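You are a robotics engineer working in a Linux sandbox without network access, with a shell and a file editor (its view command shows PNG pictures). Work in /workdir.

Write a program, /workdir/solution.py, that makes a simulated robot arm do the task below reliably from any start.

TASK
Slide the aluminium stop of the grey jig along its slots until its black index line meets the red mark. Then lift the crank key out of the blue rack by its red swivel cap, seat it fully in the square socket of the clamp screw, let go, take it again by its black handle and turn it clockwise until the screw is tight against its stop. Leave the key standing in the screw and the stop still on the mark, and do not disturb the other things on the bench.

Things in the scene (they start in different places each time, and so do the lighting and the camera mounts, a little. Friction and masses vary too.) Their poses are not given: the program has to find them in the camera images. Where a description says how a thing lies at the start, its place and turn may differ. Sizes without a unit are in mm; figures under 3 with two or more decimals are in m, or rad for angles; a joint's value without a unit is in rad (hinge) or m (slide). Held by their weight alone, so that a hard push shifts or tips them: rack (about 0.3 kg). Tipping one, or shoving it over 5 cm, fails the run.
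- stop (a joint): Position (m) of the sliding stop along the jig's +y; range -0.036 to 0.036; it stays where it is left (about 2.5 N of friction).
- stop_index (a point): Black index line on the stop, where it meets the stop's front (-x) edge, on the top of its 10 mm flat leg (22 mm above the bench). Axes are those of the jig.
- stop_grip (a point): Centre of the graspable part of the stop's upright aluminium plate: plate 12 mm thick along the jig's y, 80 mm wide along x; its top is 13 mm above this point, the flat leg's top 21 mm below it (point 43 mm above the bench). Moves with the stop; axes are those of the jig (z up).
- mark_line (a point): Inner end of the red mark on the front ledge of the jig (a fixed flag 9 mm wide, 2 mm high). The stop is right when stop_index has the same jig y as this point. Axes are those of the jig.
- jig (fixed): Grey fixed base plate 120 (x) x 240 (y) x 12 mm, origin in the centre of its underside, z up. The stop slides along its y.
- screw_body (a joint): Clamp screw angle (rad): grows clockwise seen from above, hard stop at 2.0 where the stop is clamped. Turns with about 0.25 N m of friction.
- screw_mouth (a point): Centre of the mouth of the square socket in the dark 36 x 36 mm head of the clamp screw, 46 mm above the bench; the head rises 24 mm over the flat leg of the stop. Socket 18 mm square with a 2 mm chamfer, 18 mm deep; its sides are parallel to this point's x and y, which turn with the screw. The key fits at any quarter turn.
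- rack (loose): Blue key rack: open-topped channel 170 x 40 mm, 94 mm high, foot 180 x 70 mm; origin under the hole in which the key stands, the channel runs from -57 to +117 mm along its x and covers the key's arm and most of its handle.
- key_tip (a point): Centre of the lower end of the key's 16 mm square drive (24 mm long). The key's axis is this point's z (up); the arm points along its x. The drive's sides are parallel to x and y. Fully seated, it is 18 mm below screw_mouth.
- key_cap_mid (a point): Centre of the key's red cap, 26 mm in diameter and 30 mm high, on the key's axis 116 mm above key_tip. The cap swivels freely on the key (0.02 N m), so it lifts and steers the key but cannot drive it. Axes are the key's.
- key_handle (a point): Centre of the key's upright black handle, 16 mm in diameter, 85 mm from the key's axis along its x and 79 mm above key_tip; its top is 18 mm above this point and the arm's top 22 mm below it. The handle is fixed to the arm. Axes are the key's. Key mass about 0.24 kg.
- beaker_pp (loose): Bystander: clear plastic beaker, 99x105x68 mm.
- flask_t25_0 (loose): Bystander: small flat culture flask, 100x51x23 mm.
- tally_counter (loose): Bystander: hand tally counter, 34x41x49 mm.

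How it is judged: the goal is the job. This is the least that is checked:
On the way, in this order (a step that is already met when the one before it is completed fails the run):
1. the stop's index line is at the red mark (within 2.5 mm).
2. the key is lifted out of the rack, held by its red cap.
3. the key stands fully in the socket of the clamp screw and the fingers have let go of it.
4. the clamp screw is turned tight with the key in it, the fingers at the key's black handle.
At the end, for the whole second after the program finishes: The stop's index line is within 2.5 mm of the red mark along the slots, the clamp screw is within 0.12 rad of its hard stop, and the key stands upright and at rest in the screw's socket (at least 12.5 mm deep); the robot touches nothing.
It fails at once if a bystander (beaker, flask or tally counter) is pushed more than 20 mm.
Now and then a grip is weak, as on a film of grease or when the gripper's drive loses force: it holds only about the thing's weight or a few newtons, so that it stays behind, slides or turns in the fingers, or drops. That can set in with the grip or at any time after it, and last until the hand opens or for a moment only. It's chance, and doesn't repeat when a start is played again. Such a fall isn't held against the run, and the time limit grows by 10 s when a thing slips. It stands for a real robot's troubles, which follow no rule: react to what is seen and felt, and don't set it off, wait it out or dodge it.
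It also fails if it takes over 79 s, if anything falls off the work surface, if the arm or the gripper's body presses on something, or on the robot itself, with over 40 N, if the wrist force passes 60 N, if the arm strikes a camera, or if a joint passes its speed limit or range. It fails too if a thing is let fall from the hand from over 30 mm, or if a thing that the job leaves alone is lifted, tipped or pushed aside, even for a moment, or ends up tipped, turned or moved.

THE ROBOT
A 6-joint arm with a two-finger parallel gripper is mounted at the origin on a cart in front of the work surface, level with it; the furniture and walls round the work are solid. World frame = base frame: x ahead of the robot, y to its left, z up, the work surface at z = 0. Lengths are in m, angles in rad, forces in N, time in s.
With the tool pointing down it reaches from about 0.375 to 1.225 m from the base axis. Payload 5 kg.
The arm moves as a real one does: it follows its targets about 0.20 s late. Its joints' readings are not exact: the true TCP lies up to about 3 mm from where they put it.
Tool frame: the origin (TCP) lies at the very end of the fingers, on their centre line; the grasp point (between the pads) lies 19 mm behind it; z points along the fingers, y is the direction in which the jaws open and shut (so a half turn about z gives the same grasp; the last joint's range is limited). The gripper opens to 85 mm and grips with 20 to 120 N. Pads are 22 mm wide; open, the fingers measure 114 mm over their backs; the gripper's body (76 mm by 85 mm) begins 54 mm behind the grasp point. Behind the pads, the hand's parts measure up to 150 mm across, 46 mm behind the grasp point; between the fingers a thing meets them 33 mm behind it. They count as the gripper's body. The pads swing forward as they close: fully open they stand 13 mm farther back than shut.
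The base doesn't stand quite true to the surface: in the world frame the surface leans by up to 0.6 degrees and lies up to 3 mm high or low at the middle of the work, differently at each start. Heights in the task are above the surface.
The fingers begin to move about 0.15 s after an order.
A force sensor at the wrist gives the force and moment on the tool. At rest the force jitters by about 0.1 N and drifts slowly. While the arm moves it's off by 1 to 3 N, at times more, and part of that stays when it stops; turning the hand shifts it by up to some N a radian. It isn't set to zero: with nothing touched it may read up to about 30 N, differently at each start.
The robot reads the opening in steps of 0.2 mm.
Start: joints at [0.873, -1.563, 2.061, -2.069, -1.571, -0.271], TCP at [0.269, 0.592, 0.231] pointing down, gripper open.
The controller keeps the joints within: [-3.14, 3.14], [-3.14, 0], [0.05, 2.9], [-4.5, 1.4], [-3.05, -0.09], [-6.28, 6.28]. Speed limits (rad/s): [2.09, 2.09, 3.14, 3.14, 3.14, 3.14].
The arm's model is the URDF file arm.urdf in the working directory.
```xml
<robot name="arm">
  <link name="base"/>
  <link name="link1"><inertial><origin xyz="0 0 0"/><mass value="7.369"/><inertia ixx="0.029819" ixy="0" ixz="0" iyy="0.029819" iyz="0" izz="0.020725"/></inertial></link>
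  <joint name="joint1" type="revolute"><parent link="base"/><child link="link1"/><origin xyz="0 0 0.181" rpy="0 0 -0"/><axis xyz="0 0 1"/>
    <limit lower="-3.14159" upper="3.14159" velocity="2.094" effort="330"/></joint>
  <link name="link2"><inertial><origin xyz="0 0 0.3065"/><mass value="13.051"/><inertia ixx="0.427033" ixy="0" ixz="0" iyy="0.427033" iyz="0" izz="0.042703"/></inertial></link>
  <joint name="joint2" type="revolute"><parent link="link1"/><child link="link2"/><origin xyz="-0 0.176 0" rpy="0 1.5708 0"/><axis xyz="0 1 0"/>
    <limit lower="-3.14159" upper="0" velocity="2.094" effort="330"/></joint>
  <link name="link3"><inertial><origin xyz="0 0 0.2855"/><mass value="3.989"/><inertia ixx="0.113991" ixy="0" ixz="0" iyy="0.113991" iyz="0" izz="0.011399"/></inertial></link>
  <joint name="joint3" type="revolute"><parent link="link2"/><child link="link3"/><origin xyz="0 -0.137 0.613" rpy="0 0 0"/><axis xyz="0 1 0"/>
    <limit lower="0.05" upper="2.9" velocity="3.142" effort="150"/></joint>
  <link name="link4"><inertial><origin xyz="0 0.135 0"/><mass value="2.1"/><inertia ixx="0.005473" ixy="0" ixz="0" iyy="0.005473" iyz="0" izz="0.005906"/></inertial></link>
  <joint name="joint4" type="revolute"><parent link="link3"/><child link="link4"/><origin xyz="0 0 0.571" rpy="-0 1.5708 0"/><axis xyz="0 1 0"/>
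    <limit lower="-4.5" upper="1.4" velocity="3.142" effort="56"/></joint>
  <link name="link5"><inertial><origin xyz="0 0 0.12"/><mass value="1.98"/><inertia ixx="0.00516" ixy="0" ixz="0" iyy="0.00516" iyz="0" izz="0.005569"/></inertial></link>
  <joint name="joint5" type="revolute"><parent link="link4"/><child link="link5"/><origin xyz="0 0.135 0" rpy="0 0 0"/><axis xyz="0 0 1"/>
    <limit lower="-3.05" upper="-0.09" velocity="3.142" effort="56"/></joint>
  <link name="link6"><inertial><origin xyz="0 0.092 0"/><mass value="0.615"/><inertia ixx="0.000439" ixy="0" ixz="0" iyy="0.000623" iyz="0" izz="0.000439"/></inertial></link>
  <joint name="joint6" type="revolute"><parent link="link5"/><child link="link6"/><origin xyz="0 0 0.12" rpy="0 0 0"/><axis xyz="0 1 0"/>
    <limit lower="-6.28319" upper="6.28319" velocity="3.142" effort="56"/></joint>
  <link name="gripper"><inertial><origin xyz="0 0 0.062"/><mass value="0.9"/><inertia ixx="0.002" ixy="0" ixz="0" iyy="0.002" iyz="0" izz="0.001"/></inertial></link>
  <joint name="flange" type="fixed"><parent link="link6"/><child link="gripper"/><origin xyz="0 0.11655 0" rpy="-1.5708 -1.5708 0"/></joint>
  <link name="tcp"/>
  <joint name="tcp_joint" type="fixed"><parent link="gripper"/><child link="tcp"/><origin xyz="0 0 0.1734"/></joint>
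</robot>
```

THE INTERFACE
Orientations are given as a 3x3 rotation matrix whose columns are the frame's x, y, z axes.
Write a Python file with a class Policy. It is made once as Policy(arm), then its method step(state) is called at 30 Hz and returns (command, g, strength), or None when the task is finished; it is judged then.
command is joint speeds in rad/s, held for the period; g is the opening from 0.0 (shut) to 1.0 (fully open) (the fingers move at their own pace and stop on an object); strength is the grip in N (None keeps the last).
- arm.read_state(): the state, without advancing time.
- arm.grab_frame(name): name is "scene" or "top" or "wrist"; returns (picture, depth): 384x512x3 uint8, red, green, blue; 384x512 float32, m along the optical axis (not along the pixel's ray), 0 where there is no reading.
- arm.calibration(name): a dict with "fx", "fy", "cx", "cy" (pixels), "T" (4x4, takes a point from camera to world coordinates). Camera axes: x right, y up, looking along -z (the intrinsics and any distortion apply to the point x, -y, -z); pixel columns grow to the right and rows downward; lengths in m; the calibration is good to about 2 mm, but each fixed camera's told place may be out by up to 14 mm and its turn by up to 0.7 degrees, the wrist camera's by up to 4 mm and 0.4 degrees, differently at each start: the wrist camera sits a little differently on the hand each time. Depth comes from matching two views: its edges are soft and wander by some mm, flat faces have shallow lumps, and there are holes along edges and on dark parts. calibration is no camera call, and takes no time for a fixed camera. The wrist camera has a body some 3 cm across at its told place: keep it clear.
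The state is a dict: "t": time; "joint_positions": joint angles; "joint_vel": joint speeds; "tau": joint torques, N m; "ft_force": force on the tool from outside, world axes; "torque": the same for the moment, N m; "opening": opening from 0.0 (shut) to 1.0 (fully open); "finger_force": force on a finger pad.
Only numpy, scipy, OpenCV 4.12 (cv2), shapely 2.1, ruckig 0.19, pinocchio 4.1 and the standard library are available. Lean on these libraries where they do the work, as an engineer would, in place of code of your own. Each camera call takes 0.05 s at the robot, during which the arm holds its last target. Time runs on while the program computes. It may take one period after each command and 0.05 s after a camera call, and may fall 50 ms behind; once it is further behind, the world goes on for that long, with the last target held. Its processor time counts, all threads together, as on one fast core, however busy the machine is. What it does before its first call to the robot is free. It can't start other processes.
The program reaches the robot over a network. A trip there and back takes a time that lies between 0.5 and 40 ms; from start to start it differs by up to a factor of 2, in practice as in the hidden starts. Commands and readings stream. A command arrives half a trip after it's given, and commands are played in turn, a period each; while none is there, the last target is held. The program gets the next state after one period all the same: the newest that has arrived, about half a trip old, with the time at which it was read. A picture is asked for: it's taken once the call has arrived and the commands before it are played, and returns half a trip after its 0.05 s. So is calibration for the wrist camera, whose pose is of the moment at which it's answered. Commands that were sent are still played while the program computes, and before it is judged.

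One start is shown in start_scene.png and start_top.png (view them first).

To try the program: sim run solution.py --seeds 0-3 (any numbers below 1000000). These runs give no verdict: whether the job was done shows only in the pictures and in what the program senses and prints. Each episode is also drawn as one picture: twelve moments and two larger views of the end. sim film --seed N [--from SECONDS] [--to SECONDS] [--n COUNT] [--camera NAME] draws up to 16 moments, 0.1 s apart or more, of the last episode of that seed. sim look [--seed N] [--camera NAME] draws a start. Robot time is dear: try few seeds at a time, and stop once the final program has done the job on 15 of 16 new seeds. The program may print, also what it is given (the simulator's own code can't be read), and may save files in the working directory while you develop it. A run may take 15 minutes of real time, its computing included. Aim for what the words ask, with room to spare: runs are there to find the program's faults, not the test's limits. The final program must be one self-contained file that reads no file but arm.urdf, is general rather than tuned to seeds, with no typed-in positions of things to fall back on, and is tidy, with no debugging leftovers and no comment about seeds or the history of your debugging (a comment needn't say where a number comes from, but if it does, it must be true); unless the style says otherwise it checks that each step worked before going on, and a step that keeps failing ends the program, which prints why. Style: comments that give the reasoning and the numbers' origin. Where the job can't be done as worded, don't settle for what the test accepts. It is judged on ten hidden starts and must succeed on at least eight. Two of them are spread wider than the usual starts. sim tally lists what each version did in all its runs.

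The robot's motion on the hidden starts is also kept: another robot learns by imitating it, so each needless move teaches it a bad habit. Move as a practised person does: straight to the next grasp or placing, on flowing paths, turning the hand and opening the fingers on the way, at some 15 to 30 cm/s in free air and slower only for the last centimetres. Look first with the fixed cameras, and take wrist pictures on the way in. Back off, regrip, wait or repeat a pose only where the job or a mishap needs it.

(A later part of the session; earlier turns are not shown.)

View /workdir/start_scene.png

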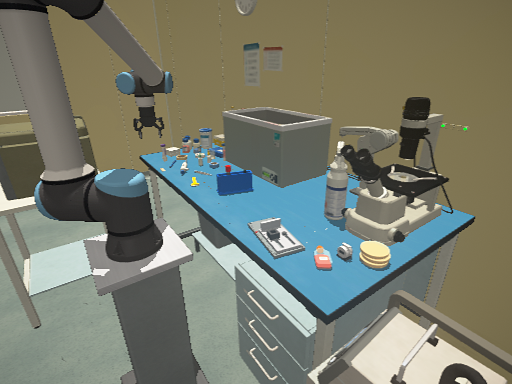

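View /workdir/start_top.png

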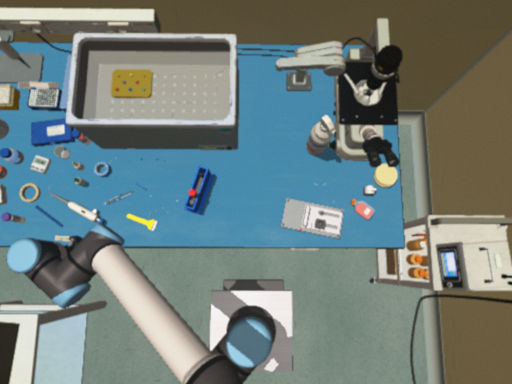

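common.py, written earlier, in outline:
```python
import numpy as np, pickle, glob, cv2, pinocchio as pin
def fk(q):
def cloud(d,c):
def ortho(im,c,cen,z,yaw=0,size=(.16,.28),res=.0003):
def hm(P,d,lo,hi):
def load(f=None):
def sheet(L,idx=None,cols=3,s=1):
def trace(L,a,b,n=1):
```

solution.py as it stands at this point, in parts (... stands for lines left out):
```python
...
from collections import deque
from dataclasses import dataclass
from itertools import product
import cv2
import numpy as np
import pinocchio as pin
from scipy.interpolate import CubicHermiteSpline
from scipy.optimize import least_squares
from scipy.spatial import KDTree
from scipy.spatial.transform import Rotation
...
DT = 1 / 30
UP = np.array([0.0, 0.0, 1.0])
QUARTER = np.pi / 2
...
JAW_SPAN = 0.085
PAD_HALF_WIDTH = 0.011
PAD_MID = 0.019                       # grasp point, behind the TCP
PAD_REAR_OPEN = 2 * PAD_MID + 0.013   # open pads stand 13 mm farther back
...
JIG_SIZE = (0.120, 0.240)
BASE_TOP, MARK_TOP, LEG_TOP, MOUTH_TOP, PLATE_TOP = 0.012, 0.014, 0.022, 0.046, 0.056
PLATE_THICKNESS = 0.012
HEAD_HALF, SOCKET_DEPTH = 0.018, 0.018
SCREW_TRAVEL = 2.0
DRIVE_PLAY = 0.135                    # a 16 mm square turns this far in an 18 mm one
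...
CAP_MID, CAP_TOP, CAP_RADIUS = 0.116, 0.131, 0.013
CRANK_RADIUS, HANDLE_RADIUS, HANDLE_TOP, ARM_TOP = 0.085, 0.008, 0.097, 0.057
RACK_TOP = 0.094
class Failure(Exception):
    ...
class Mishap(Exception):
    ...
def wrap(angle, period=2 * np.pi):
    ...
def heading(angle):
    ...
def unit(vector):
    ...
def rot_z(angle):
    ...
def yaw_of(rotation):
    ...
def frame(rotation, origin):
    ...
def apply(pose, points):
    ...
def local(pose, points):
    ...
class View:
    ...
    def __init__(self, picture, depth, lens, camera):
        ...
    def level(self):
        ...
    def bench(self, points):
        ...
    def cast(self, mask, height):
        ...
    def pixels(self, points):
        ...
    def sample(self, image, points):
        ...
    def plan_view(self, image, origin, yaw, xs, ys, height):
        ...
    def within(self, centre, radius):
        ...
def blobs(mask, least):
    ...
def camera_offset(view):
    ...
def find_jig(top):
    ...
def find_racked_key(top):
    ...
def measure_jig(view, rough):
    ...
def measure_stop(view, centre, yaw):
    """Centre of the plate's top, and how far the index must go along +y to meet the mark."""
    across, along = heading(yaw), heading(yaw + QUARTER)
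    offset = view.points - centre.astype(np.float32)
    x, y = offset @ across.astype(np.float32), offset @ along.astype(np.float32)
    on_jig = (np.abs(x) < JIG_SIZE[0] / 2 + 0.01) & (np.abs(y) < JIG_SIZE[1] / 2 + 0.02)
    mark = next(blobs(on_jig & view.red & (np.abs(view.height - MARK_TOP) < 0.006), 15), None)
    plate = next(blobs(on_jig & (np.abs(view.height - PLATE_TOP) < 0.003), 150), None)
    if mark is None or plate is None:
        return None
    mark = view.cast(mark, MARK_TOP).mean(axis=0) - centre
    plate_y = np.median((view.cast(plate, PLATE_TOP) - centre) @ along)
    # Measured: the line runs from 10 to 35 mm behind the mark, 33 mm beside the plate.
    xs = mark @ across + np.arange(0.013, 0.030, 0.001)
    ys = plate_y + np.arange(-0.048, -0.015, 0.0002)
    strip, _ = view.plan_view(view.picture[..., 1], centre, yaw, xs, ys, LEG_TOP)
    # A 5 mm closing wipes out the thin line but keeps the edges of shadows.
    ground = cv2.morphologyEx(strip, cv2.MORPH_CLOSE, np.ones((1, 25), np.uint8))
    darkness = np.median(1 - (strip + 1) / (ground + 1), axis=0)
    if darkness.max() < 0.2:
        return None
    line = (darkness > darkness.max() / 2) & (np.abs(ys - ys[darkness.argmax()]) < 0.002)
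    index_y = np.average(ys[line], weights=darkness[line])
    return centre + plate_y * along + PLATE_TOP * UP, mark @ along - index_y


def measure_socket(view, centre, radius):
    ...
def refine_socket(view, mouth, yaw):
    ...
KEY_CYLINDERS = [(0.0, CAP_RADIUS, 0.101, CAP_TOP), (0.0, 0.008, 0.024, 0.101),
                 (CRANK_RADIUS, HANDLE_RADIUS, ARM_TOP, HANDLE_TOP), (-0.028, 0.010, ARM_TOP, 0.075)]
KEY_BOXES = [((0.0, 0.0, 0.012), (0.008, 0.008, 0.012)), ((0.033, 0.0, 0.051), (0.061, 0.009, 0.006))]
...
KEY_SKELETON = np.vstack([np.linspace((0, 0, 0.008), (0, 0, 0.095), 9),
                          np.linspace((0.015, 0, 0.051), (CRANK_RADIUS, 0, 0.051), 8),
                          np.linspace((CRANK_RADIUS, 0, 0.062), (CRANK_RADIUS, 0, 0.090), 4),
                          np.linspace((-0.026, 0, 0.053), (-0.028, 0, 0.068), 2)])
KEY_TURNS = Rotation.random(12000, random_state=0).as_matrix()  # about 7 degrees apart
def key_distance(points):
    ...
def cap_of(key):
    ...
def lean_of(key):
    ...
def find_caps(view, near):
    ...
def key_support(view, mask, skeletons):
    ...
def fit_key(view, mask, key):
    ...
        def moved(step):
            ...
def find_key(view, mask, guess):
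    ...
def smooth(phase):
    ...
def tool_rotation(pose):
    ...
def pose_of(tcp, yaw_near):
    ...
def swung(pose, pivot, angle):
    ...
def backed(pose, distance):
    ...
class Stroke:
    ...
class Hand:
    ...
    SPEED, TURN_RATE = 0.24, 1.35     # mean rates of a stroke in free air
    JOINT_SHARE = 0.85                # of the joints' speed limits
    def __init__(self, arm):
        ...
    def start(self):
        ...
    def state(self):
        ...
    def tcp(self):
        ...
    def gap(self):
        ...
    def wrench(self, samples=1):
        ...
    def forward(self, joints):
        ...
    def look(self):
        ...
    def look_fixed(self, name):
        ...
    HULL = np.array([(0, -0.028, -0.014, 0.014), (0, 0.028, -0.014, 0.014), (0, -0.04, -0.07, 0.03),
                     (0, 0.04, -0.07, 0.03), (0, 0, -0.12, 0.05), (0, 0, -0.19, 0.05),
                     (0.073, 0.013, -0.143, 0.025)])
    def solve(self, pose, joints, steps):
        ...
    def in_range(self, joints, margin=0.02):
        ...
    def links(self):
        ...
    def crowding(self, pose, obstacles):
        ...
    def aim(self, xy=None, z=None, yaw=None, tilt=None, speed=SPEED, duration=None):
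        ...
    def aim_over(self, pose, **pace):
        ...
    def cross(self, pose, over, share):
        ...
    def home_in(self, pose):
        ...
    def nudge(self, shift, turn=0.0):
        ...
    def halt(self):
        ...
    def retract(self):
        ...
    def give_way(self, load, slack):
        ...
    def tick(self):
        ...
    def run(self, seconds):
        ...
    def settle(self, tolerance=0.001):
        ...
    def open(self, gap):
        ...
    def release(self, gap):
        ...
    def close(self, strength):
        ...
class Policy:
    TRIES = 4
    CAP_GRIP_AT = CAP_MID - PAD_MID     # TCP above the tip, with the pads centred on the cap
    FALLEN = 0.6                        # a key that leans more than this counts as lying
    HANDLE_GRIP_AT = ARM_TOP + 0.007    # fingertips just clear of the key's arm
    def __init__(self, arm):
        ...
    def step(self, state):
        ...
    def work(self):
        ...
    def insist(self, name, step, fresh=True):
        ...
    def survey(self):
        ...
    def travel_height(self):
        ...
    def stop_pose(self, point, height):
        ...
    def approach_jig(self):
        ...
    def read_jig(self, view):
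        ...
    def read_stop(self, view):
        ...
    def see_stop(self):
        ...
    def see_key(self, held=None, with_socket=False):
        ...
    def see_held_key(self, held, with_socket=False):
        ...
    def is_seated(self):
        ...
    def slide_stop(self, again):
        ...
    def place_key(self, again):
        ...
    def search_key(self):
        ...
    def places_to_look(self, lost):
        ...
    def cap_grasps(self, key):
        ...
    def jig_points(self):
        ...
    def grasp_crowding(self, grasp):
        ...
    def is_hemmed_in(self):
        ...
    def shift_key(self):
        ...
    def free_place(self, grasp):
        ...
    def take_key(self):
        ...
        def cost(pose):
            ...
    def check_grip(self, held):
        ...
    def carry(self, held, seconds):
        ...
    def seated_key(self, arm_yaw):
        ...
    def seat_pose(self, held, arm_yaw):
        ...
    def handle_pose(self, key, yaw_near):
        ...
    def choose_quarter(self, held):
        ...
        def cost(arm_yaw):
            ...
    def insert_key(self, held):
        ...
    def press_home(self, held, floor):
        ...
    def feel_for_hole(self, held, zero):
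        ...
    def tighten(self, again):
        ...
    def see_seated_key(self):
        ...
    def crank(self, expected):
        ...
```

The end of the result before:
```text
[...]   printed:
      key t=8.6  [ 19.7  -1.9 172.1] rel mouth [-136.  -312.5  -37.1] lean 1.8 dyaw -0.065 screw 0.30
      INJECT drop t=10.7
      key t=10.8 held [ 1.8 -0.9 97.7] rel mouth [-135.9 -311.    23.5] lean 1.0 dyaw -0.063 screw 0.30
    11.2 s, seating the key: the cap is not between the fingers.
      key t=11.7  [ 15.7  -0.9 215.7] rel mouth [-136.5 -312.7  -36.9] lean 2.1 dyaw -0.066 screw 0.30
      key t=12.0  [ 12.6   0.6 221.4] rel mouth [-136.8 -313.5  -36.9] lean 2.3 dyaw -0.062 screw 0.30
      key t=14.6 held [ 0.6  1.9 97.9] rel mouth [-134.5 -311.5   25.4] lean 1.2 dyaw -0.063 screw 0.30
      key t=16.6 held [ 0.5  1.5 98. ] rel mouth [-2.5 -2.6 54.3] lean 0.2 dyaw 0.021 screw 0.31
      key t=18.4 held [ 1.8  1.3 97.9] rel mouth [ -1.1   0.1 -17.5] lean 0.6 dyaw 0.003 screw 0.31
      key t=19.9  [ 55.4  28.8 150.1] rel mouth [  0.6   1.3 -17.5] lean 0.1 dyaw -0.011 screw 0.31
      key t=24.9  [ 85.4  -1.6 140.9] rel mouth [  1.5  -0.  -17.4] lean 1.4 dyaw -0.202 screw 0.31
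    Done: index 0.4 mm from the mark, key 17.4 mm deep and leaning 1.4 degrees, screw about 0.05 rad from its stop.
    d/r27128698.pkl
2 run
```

```bash
cd /workdir; python3 -c "
from common import *
A=load('d/r27132514.pkl'); trace(A,4.4,7,2); print(); peak(A,.5); B=load('d/r27045109.pkl'); peak(B,.7); C=load('d/r27041716.pkl')
A['views']=A['views'][1:7]+[v for v in B['views'] if 11<v[3]<18]+[C['views'][1],C['views'][-1]]; sheet(A,None,4)"
```

View /workdir/m.png

```text
4.42 [599.2 214.1  30. ] [ 0.3  2.8 -0. ] 3.003 [-10.2   2.    6. ] [-0.81  1.14 -0.34] 11.5 31
4.48 [599.2 214.5  30. ] [0.7 5.9 0. ] 3.003 [-9.8  1.   4.4] [-1.01  0.95 -0.33] 11.5 31
4.55 [599.3 215.5  30. ] [1.2 9.6 0.1] 3.003 [-8.4  0.5  2.1] [-1.11  0.56 -0.35] 11.5 31
4.62 [599.6 217.6  30. ] [ 1.8 13.6  0.1] 3.003 [-7.   0.3  0. ] [-1.2   0.18 -0.33] 11.5 30
4.68 [600.  220.7  30. ] [ 2.4 17.4  0.1] 3.003 [-6.2 -0.3 -2.5] [-1.27 -0.09 -0.31] 11.3 30
4.75 [600.6 225.   29.9] [ 2.8 20.6  0.1] 3.003 [-5.2 -1.  -4.2] [-1.34 -0.3  -0.31] 11.3 30
4.82 [601.4 230.4  29.9] [ 3.1 22.8  0.2] 3.003 [-4.6 -0.6 -5.5] [-1.38 -0.51 -0.31] 11.3 29
4.88 [602.2 236.6  29.8] [ 3.3 23.9  0.2] 3.003 [-3.8 -0.5 -7.3] [-1.4  -0.77 -0.31] 11.3 29
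4.95 [603.2 243.4  29.8] [ 3.3 23.8  0.2] 3.003 [-2.9 -0.9 -8.5] [-1.42 -0.96 -0.3 ] 11.3 29
5.02 [604.1 250.4  29.7] [ 3.2 22.4  0.2] 3.003 [ -2.3  -0.1 -10.1] [-1.4  -1.12 -0.3 ] 11.3 29
5.08 [605.1 257.3  29.6] [ 2.8 19.8  0.2] 3.003 [ -2.3  -0.4 -10.4] [-1.37 -1.2  -0.32] 11.3 29
5.15 [606.  263.6  29.6] [ 2.4 16.4  0.1] 3.003 [ -1.8   0.1 -10.1] [-1.33 -1.18 -0.3 ] 11.3 29
5.22 [606.8 269.1  29.5] [ 1.9 12.4  0.1] 3.003 [-2.4  0.3 -9.8] [-1.28 -1.09 -0.33] 11.3 29
5.28 [607.4 273.5  29.5] [1.4 8.5 0.1] 3.003 [-3.6  0.5 -9.1] [-1.21 -0.94 -0.31] 11.3 29
5.35 [607.8 276.8  29.4] [0.9 5.3 0.1] 3.003 [-4.1  0.8 -7.3] [-1.16 -0.7  -0.31] 11.3 29
5.42 [608.1 278.   29.3] [-0.  -0.2  0.1] 3.003 [-15.1 -31.5  10.7] [-10.01   2.37  -0.3 ] 11.3 32
5.48 [608.1 277.9  29.3] [-0.  -0.   0.1] 3.003 [-15.6 -28.1  11.4] [-9.05  2.5  -0.3 ] 11.3 31
5.55 [608.1 277.7  29.3] [-0.   0.1  0.1] 3.003 [-5.1 -1.3 -2.7] [-1.23 -0.35 -0.07] 12.9 2
5.62 [608.2 278.4  29.4] [-0.2 -0.6  0.6] 3.003 [-6.   3.6 -1.2] [ 0.   -0.09 -0.08] 22.3 0
5.68 [608.1 278.3  29.5] [-0.1 -0.4  4.1] 3.003 [-6.   3.3 -1.3] [-0.04 -0.07 -0.08] 32.1 0
5.75 [608.  278.1  29.8] [ 0.  -0.2 11.9] 3.003 [-6.   3.2 -1.5] [-0.04 -0.08 -0.05] 42.1 0
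5.82 [607.9 278.   31.7] [ 0.1 -0.1 23.2] 3.003 [-5.7  3.4 -2.2] [-0.02 -0.08 -0.07] 45.0 0
5.88 [607.8 277.9  36.1] [ 0.2 -0.  36.2] 3.003 [-6.1  3.4 -3. ] [-0.03 -0.09 -0.06] 45.0 0
5.95 [607.8 277.8  44.1] [ 0.2  0.  48.4] 3.003 [-5.7  4.1 -2.4] [-0.02 -0.08 -0.08] 45.0 0
6.02 [607.9 277.8  55.9] [ 0.1  0.  57.9] 3.003 [-6.5  3.7 -2.4] [-0.03 -0.08 -0.08] 45.0 0
6.08 [608.2 277.9  71.1] [-0.2 -0.  63.1] 3.003 [-6.7  4.5 -1.8] [-0.02 -0.07 -0.06] 45.0 0
6.15 [608.6 277.9  88.9] [-0.7 -1.2 63. ] 3.003 [-6.2  3.4 -2.3] [-0.02 -0.07 -0.06] 45.0 0
6.22 [608.9 277.9 107.8] [-1.9 -7.2 57.7] 3.003 [-6.3  3.8 -1.2] [ 0.01 -0.1  -0.07] 45.0 0
6.28 [609.  277.2 126.2] [ -3.6 -18.   47.9] 3.003 [-6.1  4.2 -1. ] [ 0.07 -0.09 -0.08] 45.0 0
6.35 [608.6 274.1 142.7] [ -5.3 -29.9  35.3] 3.003 [-5.7  5.3 -0.1] [ 0.14 -0.1  -0.07] 45.0 0
6.42 [607.7 267.6 156.1] [ -6.4 -37.9  22.7] 3.003 [-5.4  4.2 -0.2] [ 0.12 -0.1  -0.06] 45.0 0
6.48 [606.3 257.8 165.6] [ -6.4 -38.6  13.1] 3.003 [-6.3  3.6  0.2] [ 0.06 -0.07 -0.06] 45.0 0
6.55 [604.6 246.3 171.6] [ -5.3 -31.7   7.2] 3.003 [-5.7  3.6 -0.8] [-0.05 -0.07 -0.07] 45.0 0
6.62 [602.9 235.2 175. ] [ -3.7 -21.3   3.8] 3.003 [-6.6  3.1 -1.5] [-0.16 -0.05 -0.07] 45.0 0
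6.74 [600.6 221.7 177.6] [-1.3 -7.2  1. ] 3.003 [-6.2  3.1 -1.2] [-0.13 -0.06 -0.06] 45.0 0
6.81 [600.  218.3 178.2] [-0.3 -0.7 -0.2] 3.003 [-6.1  3.3 -1.2] [-0.12 -0.05 -0.06] 45.0 0
6.88 [599.7 216.7 178.4] [ 0.9  7.4 -2.3] 3.003 [-6.2  2.9 -1.1] [-0.13 -0.05 -0.07] 45.0 0
6.94 [599.7 217.3 178.1] [ 2.2 16.4 -5.2] 3.003 [-6.2  2.9 -0.8] [-0.15 -0.05 -0.05] 45.0 0

4.95 [603.2 243.4  29.8] [ 3.3 23.8  0.2] 3.003 [-2.9 -0.9 -8.5] [-1.42 -0.96 -0.3 ] 11.3 29
5.02 [604.1 250.4  29.7] [ 3.2 22.4  0.2] 3.003 [ -2.3  -0.1 -10.1] [-1.4  -1.12 -0.3 ] 11.3 29
5.08 [605.1 257.3  29.6] [ 2.8 19.8  0.2] 3.003 [ -2.3  -0.4 -10.4] [-1.37 -1.2  -0.32] 11.3 29
5.15 [606.  263.6  29.6] [ 2.4 16.4  0.1] 3.003 [ -1.8   0.1 -10.1] [-1.33 -1.18 -0.3 ] 11.3 29
5.22 [606.8 269.1  29.5] [ 1.9 12.4  0.1] 3.003 [-2.4  0.3 -9.8] [-1.28 -1.09 -0.33] 11.3 29
5.28 [607.4 273.5  29.5] [1.4 8.5 0.1] 3.003 [-3.6  0.5 -9.1] [-1.21 -0.94 -0.31] 11.3 29
5.35 [607.8 276.8  29.4] [0.9 5.3 0.1] 3.003 [-4.1  0.8 -7.3] [-1.16 -0.7  -0.31] 11.3 29
5.42 [608.1 278.   29.3] [-0.  -0.2  0.1] 3.003 [-15.1 -31.5  10.7] [-10.01   2.37  -0.3 ] 11.3 32
5.48 [608.1 277.9  29.3] [-0.  -0.   0.1] 3.003 [-15.6 -28.1  11.4] [-9.05  2.5  -0.3 ] 11.3 31
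5.55 [608.1 277.7  29.3] [-0.   0.1  0.1] 3.003 [-5.1 -1.3 -2.7] [-1.23 -0.35 -0.07] 12.9 2
5.62 [608.2 278.4  29.4] [-0.2 -0.6  0.6] 3.003 [-6.   3.6 -1.2] [ 0.   -0.09 -0.08] 22.3 0
5.68 [608.1 278.3  29.5] [-0.1 -0.4  4.1] 3.003 [-6.   3.3 -1.3] [-0.04 -0.07 -0.08] 32.1 0
5.75 [608.  278.1  29.8] [ 0.  -0.2 11.9] 3.003 [-6.   3.2 -1.5] [-0.04 -0.08 -0.05] 42.1 0
5.82 [607.9 278.   31.7] [ 0.1 -0.1 23.2] 3.003 [-5.7  3.4 -2.2] [-0.02 -0.08 -0.07] 45.0 0
5.88 [607.8 277.9  36.1] [ 0.2 -0.  36.2] 3.003 [-6.1  3.4 -3. ] [-0.03 -0.09 -0.06] 45.0 0
5.95 [607.8 277.8  44.1] [ 0.2  0.  48.4] 3.003 [-5.7  4.1 -2.4] [-0.02 -0.08 -0.08] 45.0 0

14.43 [605.8 133.5  31.4] [-0.3 -0.1 -1.3] 4.915 [3.2 0.3 2.7] [ 0.44 -0.48 -0.01] 42.1 2
14.50 [606.1 133.5  31.1] [-0.5 -0.1 -1. ] 4.915 [ 5.1 -0.4  6.6] [ 0.19 -1.1  -0.04] 40.7 5
14.57 [606.7 133.5  31.3] [-1.1 -0.  -1.1] 4.915 [15.1  2.2  8.6] [ 0.91 -4.2   0.02] 31.3 9
14.63 [608.7 133.4  32.4] [-3.1  0.1 -2.3] 4.915 [20.5  1.8 23.7] [ 0.77 -5.66 -0.01] 21.5 15
14.70 [610.2 133.2  33.5] [-4.7  0.3 -3.4] 4.915 [22.9  0.5 32.5] [ 0.36 -6.4  -0.05] 11.5 18
14.77 [610.6 133.2  33.9] [-5.   0.3 -3.7] 4.915 [13.8  1.2 36.1] [ 0.6  -3.56 -0.09] 1.5 19
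14.83 [609.9 133.2  33.6] [-4.4  0.2 -3.5] 4.915 [ 7.  -0.  42.9] [ 0.38 -1.77 -0.1 ] 0.0 23
14.90 [609.8 133.2  33.6] [-4.3  0.2 -3.5] 4.915 [ 7.5  0.  42.4] [ 0.32 -1.89 -0.08] 0.0 22
14.97 [609.8 133.2  33.6] [-4.3  0.2 -3.5] 4.915 [ 7.5  0.  42.2] [ 0.32 -1.92 -0.08] 0.0 22
15.03 [609.8 133.2  33.6] [-4.2  0.2 -3.4] 4.915 [-1.7 -1.6 49.7] [-0.09  0.67 -0.1 ] 1.3 27
15.10 [609.7 133.2  33.7] [-4.1  0.3 -3.1] 4.915 [ 2.9 -3.1 47.5] [-0.53 -0.73 -0.12] 10.8 25
15.17 [608.7 133.2  32.9] [-3.1  0.3  0.4] 4.915 [ 3.8 -2.1 -0.9] [-0.33 -0.37 -0.05] 20.7 0
15.23 [606.1 133.4  31.1] [-0.5  0.   8.6] 4.915 [ 1.9 -1.3 -3.1] [-0.08 -0.01 -0.04] 30.7 0
15.30 [605.5 133.4  32. ] [ 0.1  0.  18.4] 4.915 [ 2.2 -1.5 -3.2] [-0.1  -0.09 -0.04] 40.5 0
15.37 [605.4 133.4  35.4] [ 0.2  0.  30. ] 4.915 [ 2.3 -1.5 -3.4] [-0.11 -0.09 -0.03] 50.5 0
15.43 [605.3 133.4  41.8] [ 0.2  0.  42.2] 4.915 [ 2.3 -1.5 -3. ] [-0.1  -0.09 -0.03] 59.4 0
15.50 [605.4 133.4  51.7] [ 0.1  0.  53.5] 4.915 [ 2.6 -0.9 -2.6] [-0.11 -0.11 -0.02] 59.9 0
15.57 [605.7 133.4  65.2] [-0.1  0.  62.8] 4.915 [ 2.6 -2.3 -2.7] [-0.1  -0.09 -0.05] 59.9 0
```

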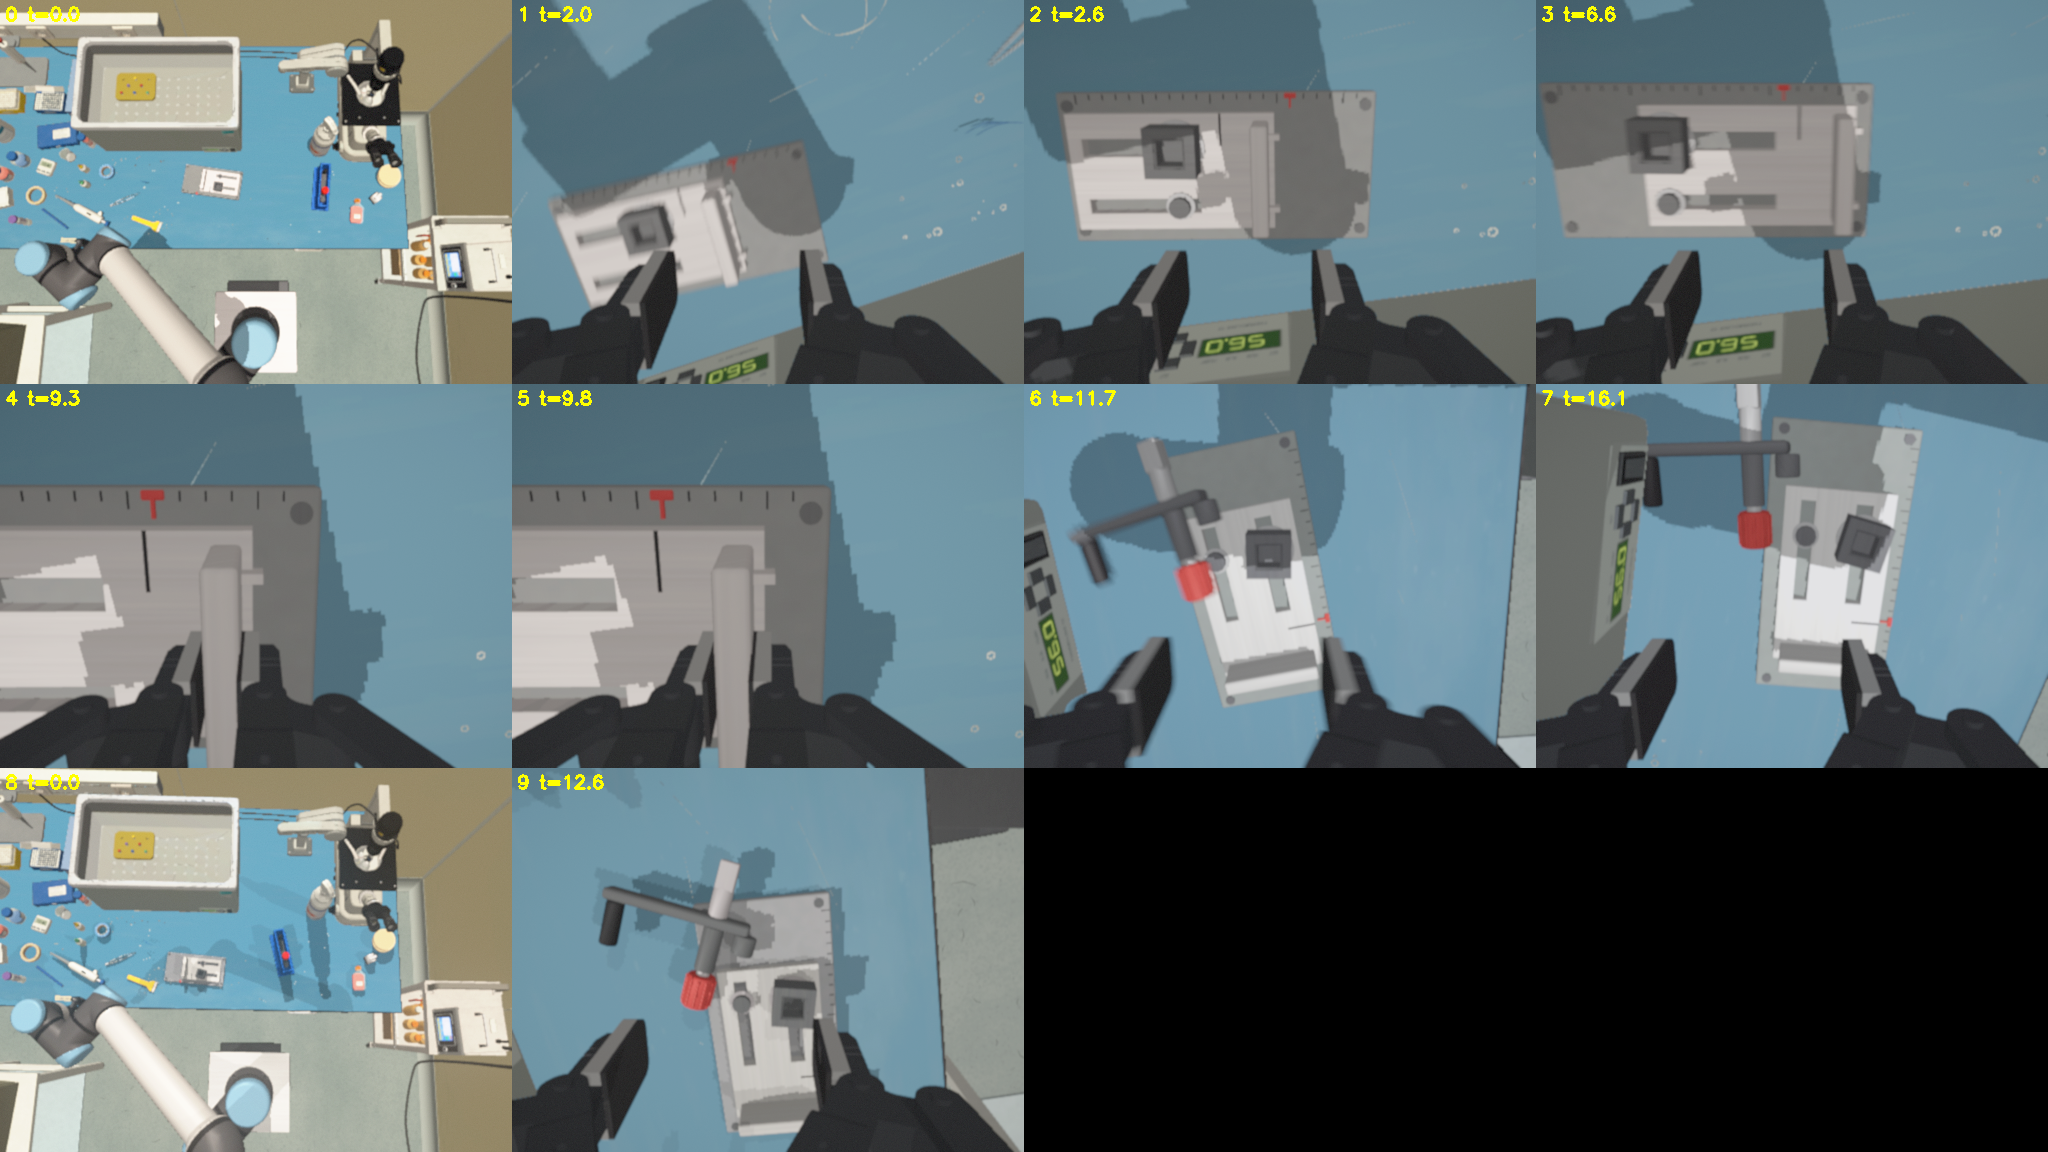

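```bash
cd /workdir; cat > ti.py <<'E'
from common import *
exec(open('solution.py').read().replace("    index_y = np.av","    DBG.append((plate_y-np.average(ys[line], weights=darkness[line]),darkness.max()))\n    index_y = np.av"))
for f in sorted(glob.glob('d/r*.pkl')):
    L=load(f); V=[View(p,d,c,c['T']).level() for p,d,c,t in L['views'][1:6]]; DBG=[]
    j=find_jig(V[0]); j=measure_jig(V[2],j[0]) or measure_jig(V[1],j[0])
    r=[measure_stop(v,*j) for v in V[1:]]
    print(f,' '.join('%.1f/%.2f'%(a*1e3,b) for a,b in DBG), sum(x is None for x in r))
top=View(*(lambda v:(v[0],v[1],v[2],v[2]['T']))(load('d/r27041716.pkl')['views'][1])).level()
bare = cv2.medianBlur(np.uint8(top.blue & ~top.rack_blue & (top.height < 0.025)), 3)
cv2.imwrite('m.png',cv2.resize(np.hstack([bare*255,np.uint8(np.clip(top.height*3000+50,0,255))]),None,fx=1.7,fy=1.7))
E
python3 ti.py
```

View /workdir/m.png

```text
d/r25860895.pkl 30.8/0.52 30.2/0.82 30.2/0.81 0
d/r25902581.pkl 30.8/0.52 30.2/0.82 30.2/0.81 30.6/0.70 0
d/r26159359.pkl 31.3/0.46 30.0/0.73 30.6/0.66 1
d/r26314820.pkl 31.4/0.39 30.3/0.45 29.6/0.68 30.2/0.66 0
d/r26315745.pkl 31.4/0.39 30.4/0.47 30.0/0.77 30.5/0.72 0
d/r26316994.pkl 31.4/0.36 29.9/0.44 29.6/0.72 30.0/0.67 0
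d/r26317195.pkl 31.2/0.35 30.2/0.46 29.6/0.80 30.4/0.74 0
d/r26432758.pkl 31.3/0.38 30.4/0.51 30.0/0.83 30.4/0.80 0
d/r26432931.pkl 31.3/0.41 30.3/0.56 29.6/0.77 30.2/0.74 0
d/r26434486.pkl 32.1/0.30 30.0/0.49 30.0/0.79 30.8/0.73 0
d/r26531864.pkl 31.9/0.30 30.0/0.49 29.8/0.80 30.8/0.72 0
d/r26533458.pkl 32.6/0.24 30.4/0.38 30.0/0.61 30.7/0.60 0
d/r26534021.pkl 31.4/0.40 30.5/0.49 29.8/0.80 30.5/0.75 0
d/r26614081.pkl 31.2/0.40 30.4/0.49 29.8/0.80 30.6/0.76 0
d/r26615508.pkl 31.3/0.21 30.0/0.43 30.0/0.80 30.7/0.66 0
d/r26617328.pkl 31.5/0.39 30.1/0.50 29.8/0.65 30.2/0.62 0
d/r26618841.pkl 32.3/0.41 30.7/0.47 30.2/0.74 30.8/0.69 0
d/r26643764.pkl 31.7/0.35 30.4/0.39 30.0/0.62 30.6/0.59 0
d/r26650349.pkl 31.1/0.37 30.2/0.46 29.6/0.81 30.2/0.77 0
d/r26650640.pkl 30.8/0.37 29.9/0.55 31.3/0.43 1
d/r26652028.pkl 31.8/0.40 30.4/0.52 30.0/0.67 30.6/0.65 0
d/r26765384.pkl 32.4/0.37 30.7/0.48 30.5/0.67 30.7/0.48 0
d/r26769820.pkl 31.7/0.33 30.8/0.42 30.4/0.70 30.7/0.46 0
d/r26816969.pkl 31.5/0.39 30.1/0.51 29.8/0.79 30.4/0.76 0
d/r26963808.pkl 30.4/0.45 30.2/0.77 31.2/0.57 1
d/r26964777.pkl 31.7/0.38 30.8/0.45 30.2/0.79 31.0/0.74 0
d/r26971870.pkl 31.2/0.40 30.5/0.50 30.0/0.80 30.6/0.75 0
d/r27041716.pkl 31.6/0.38 30.7/0.45 30.2/0.78 31.0/0.74 0
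d/r27045109.pkl 30.5/0.45 30.2/0.77 31.2/0.57 1
d/r27070821.pkl 32.0/0.39 30.8/0.54 29.7/0.82 30.7/0.78 0
d/r27097541.pkl 31.0/0.35 30.2/0.41 29.4/0.79 30.4/0.76 0
d/r27097819.pkl 31.3/0.34 30.2/0.45 29.8/0.73 30.2/0.69 0
d/r27128698.pkl 30.4/0.44 30.3/0.72 30.2/0.73 1
d/r27132514.pkl 47.6/0.24 47.2/0.53 30.9/0.22 30.2/0.82 0
```

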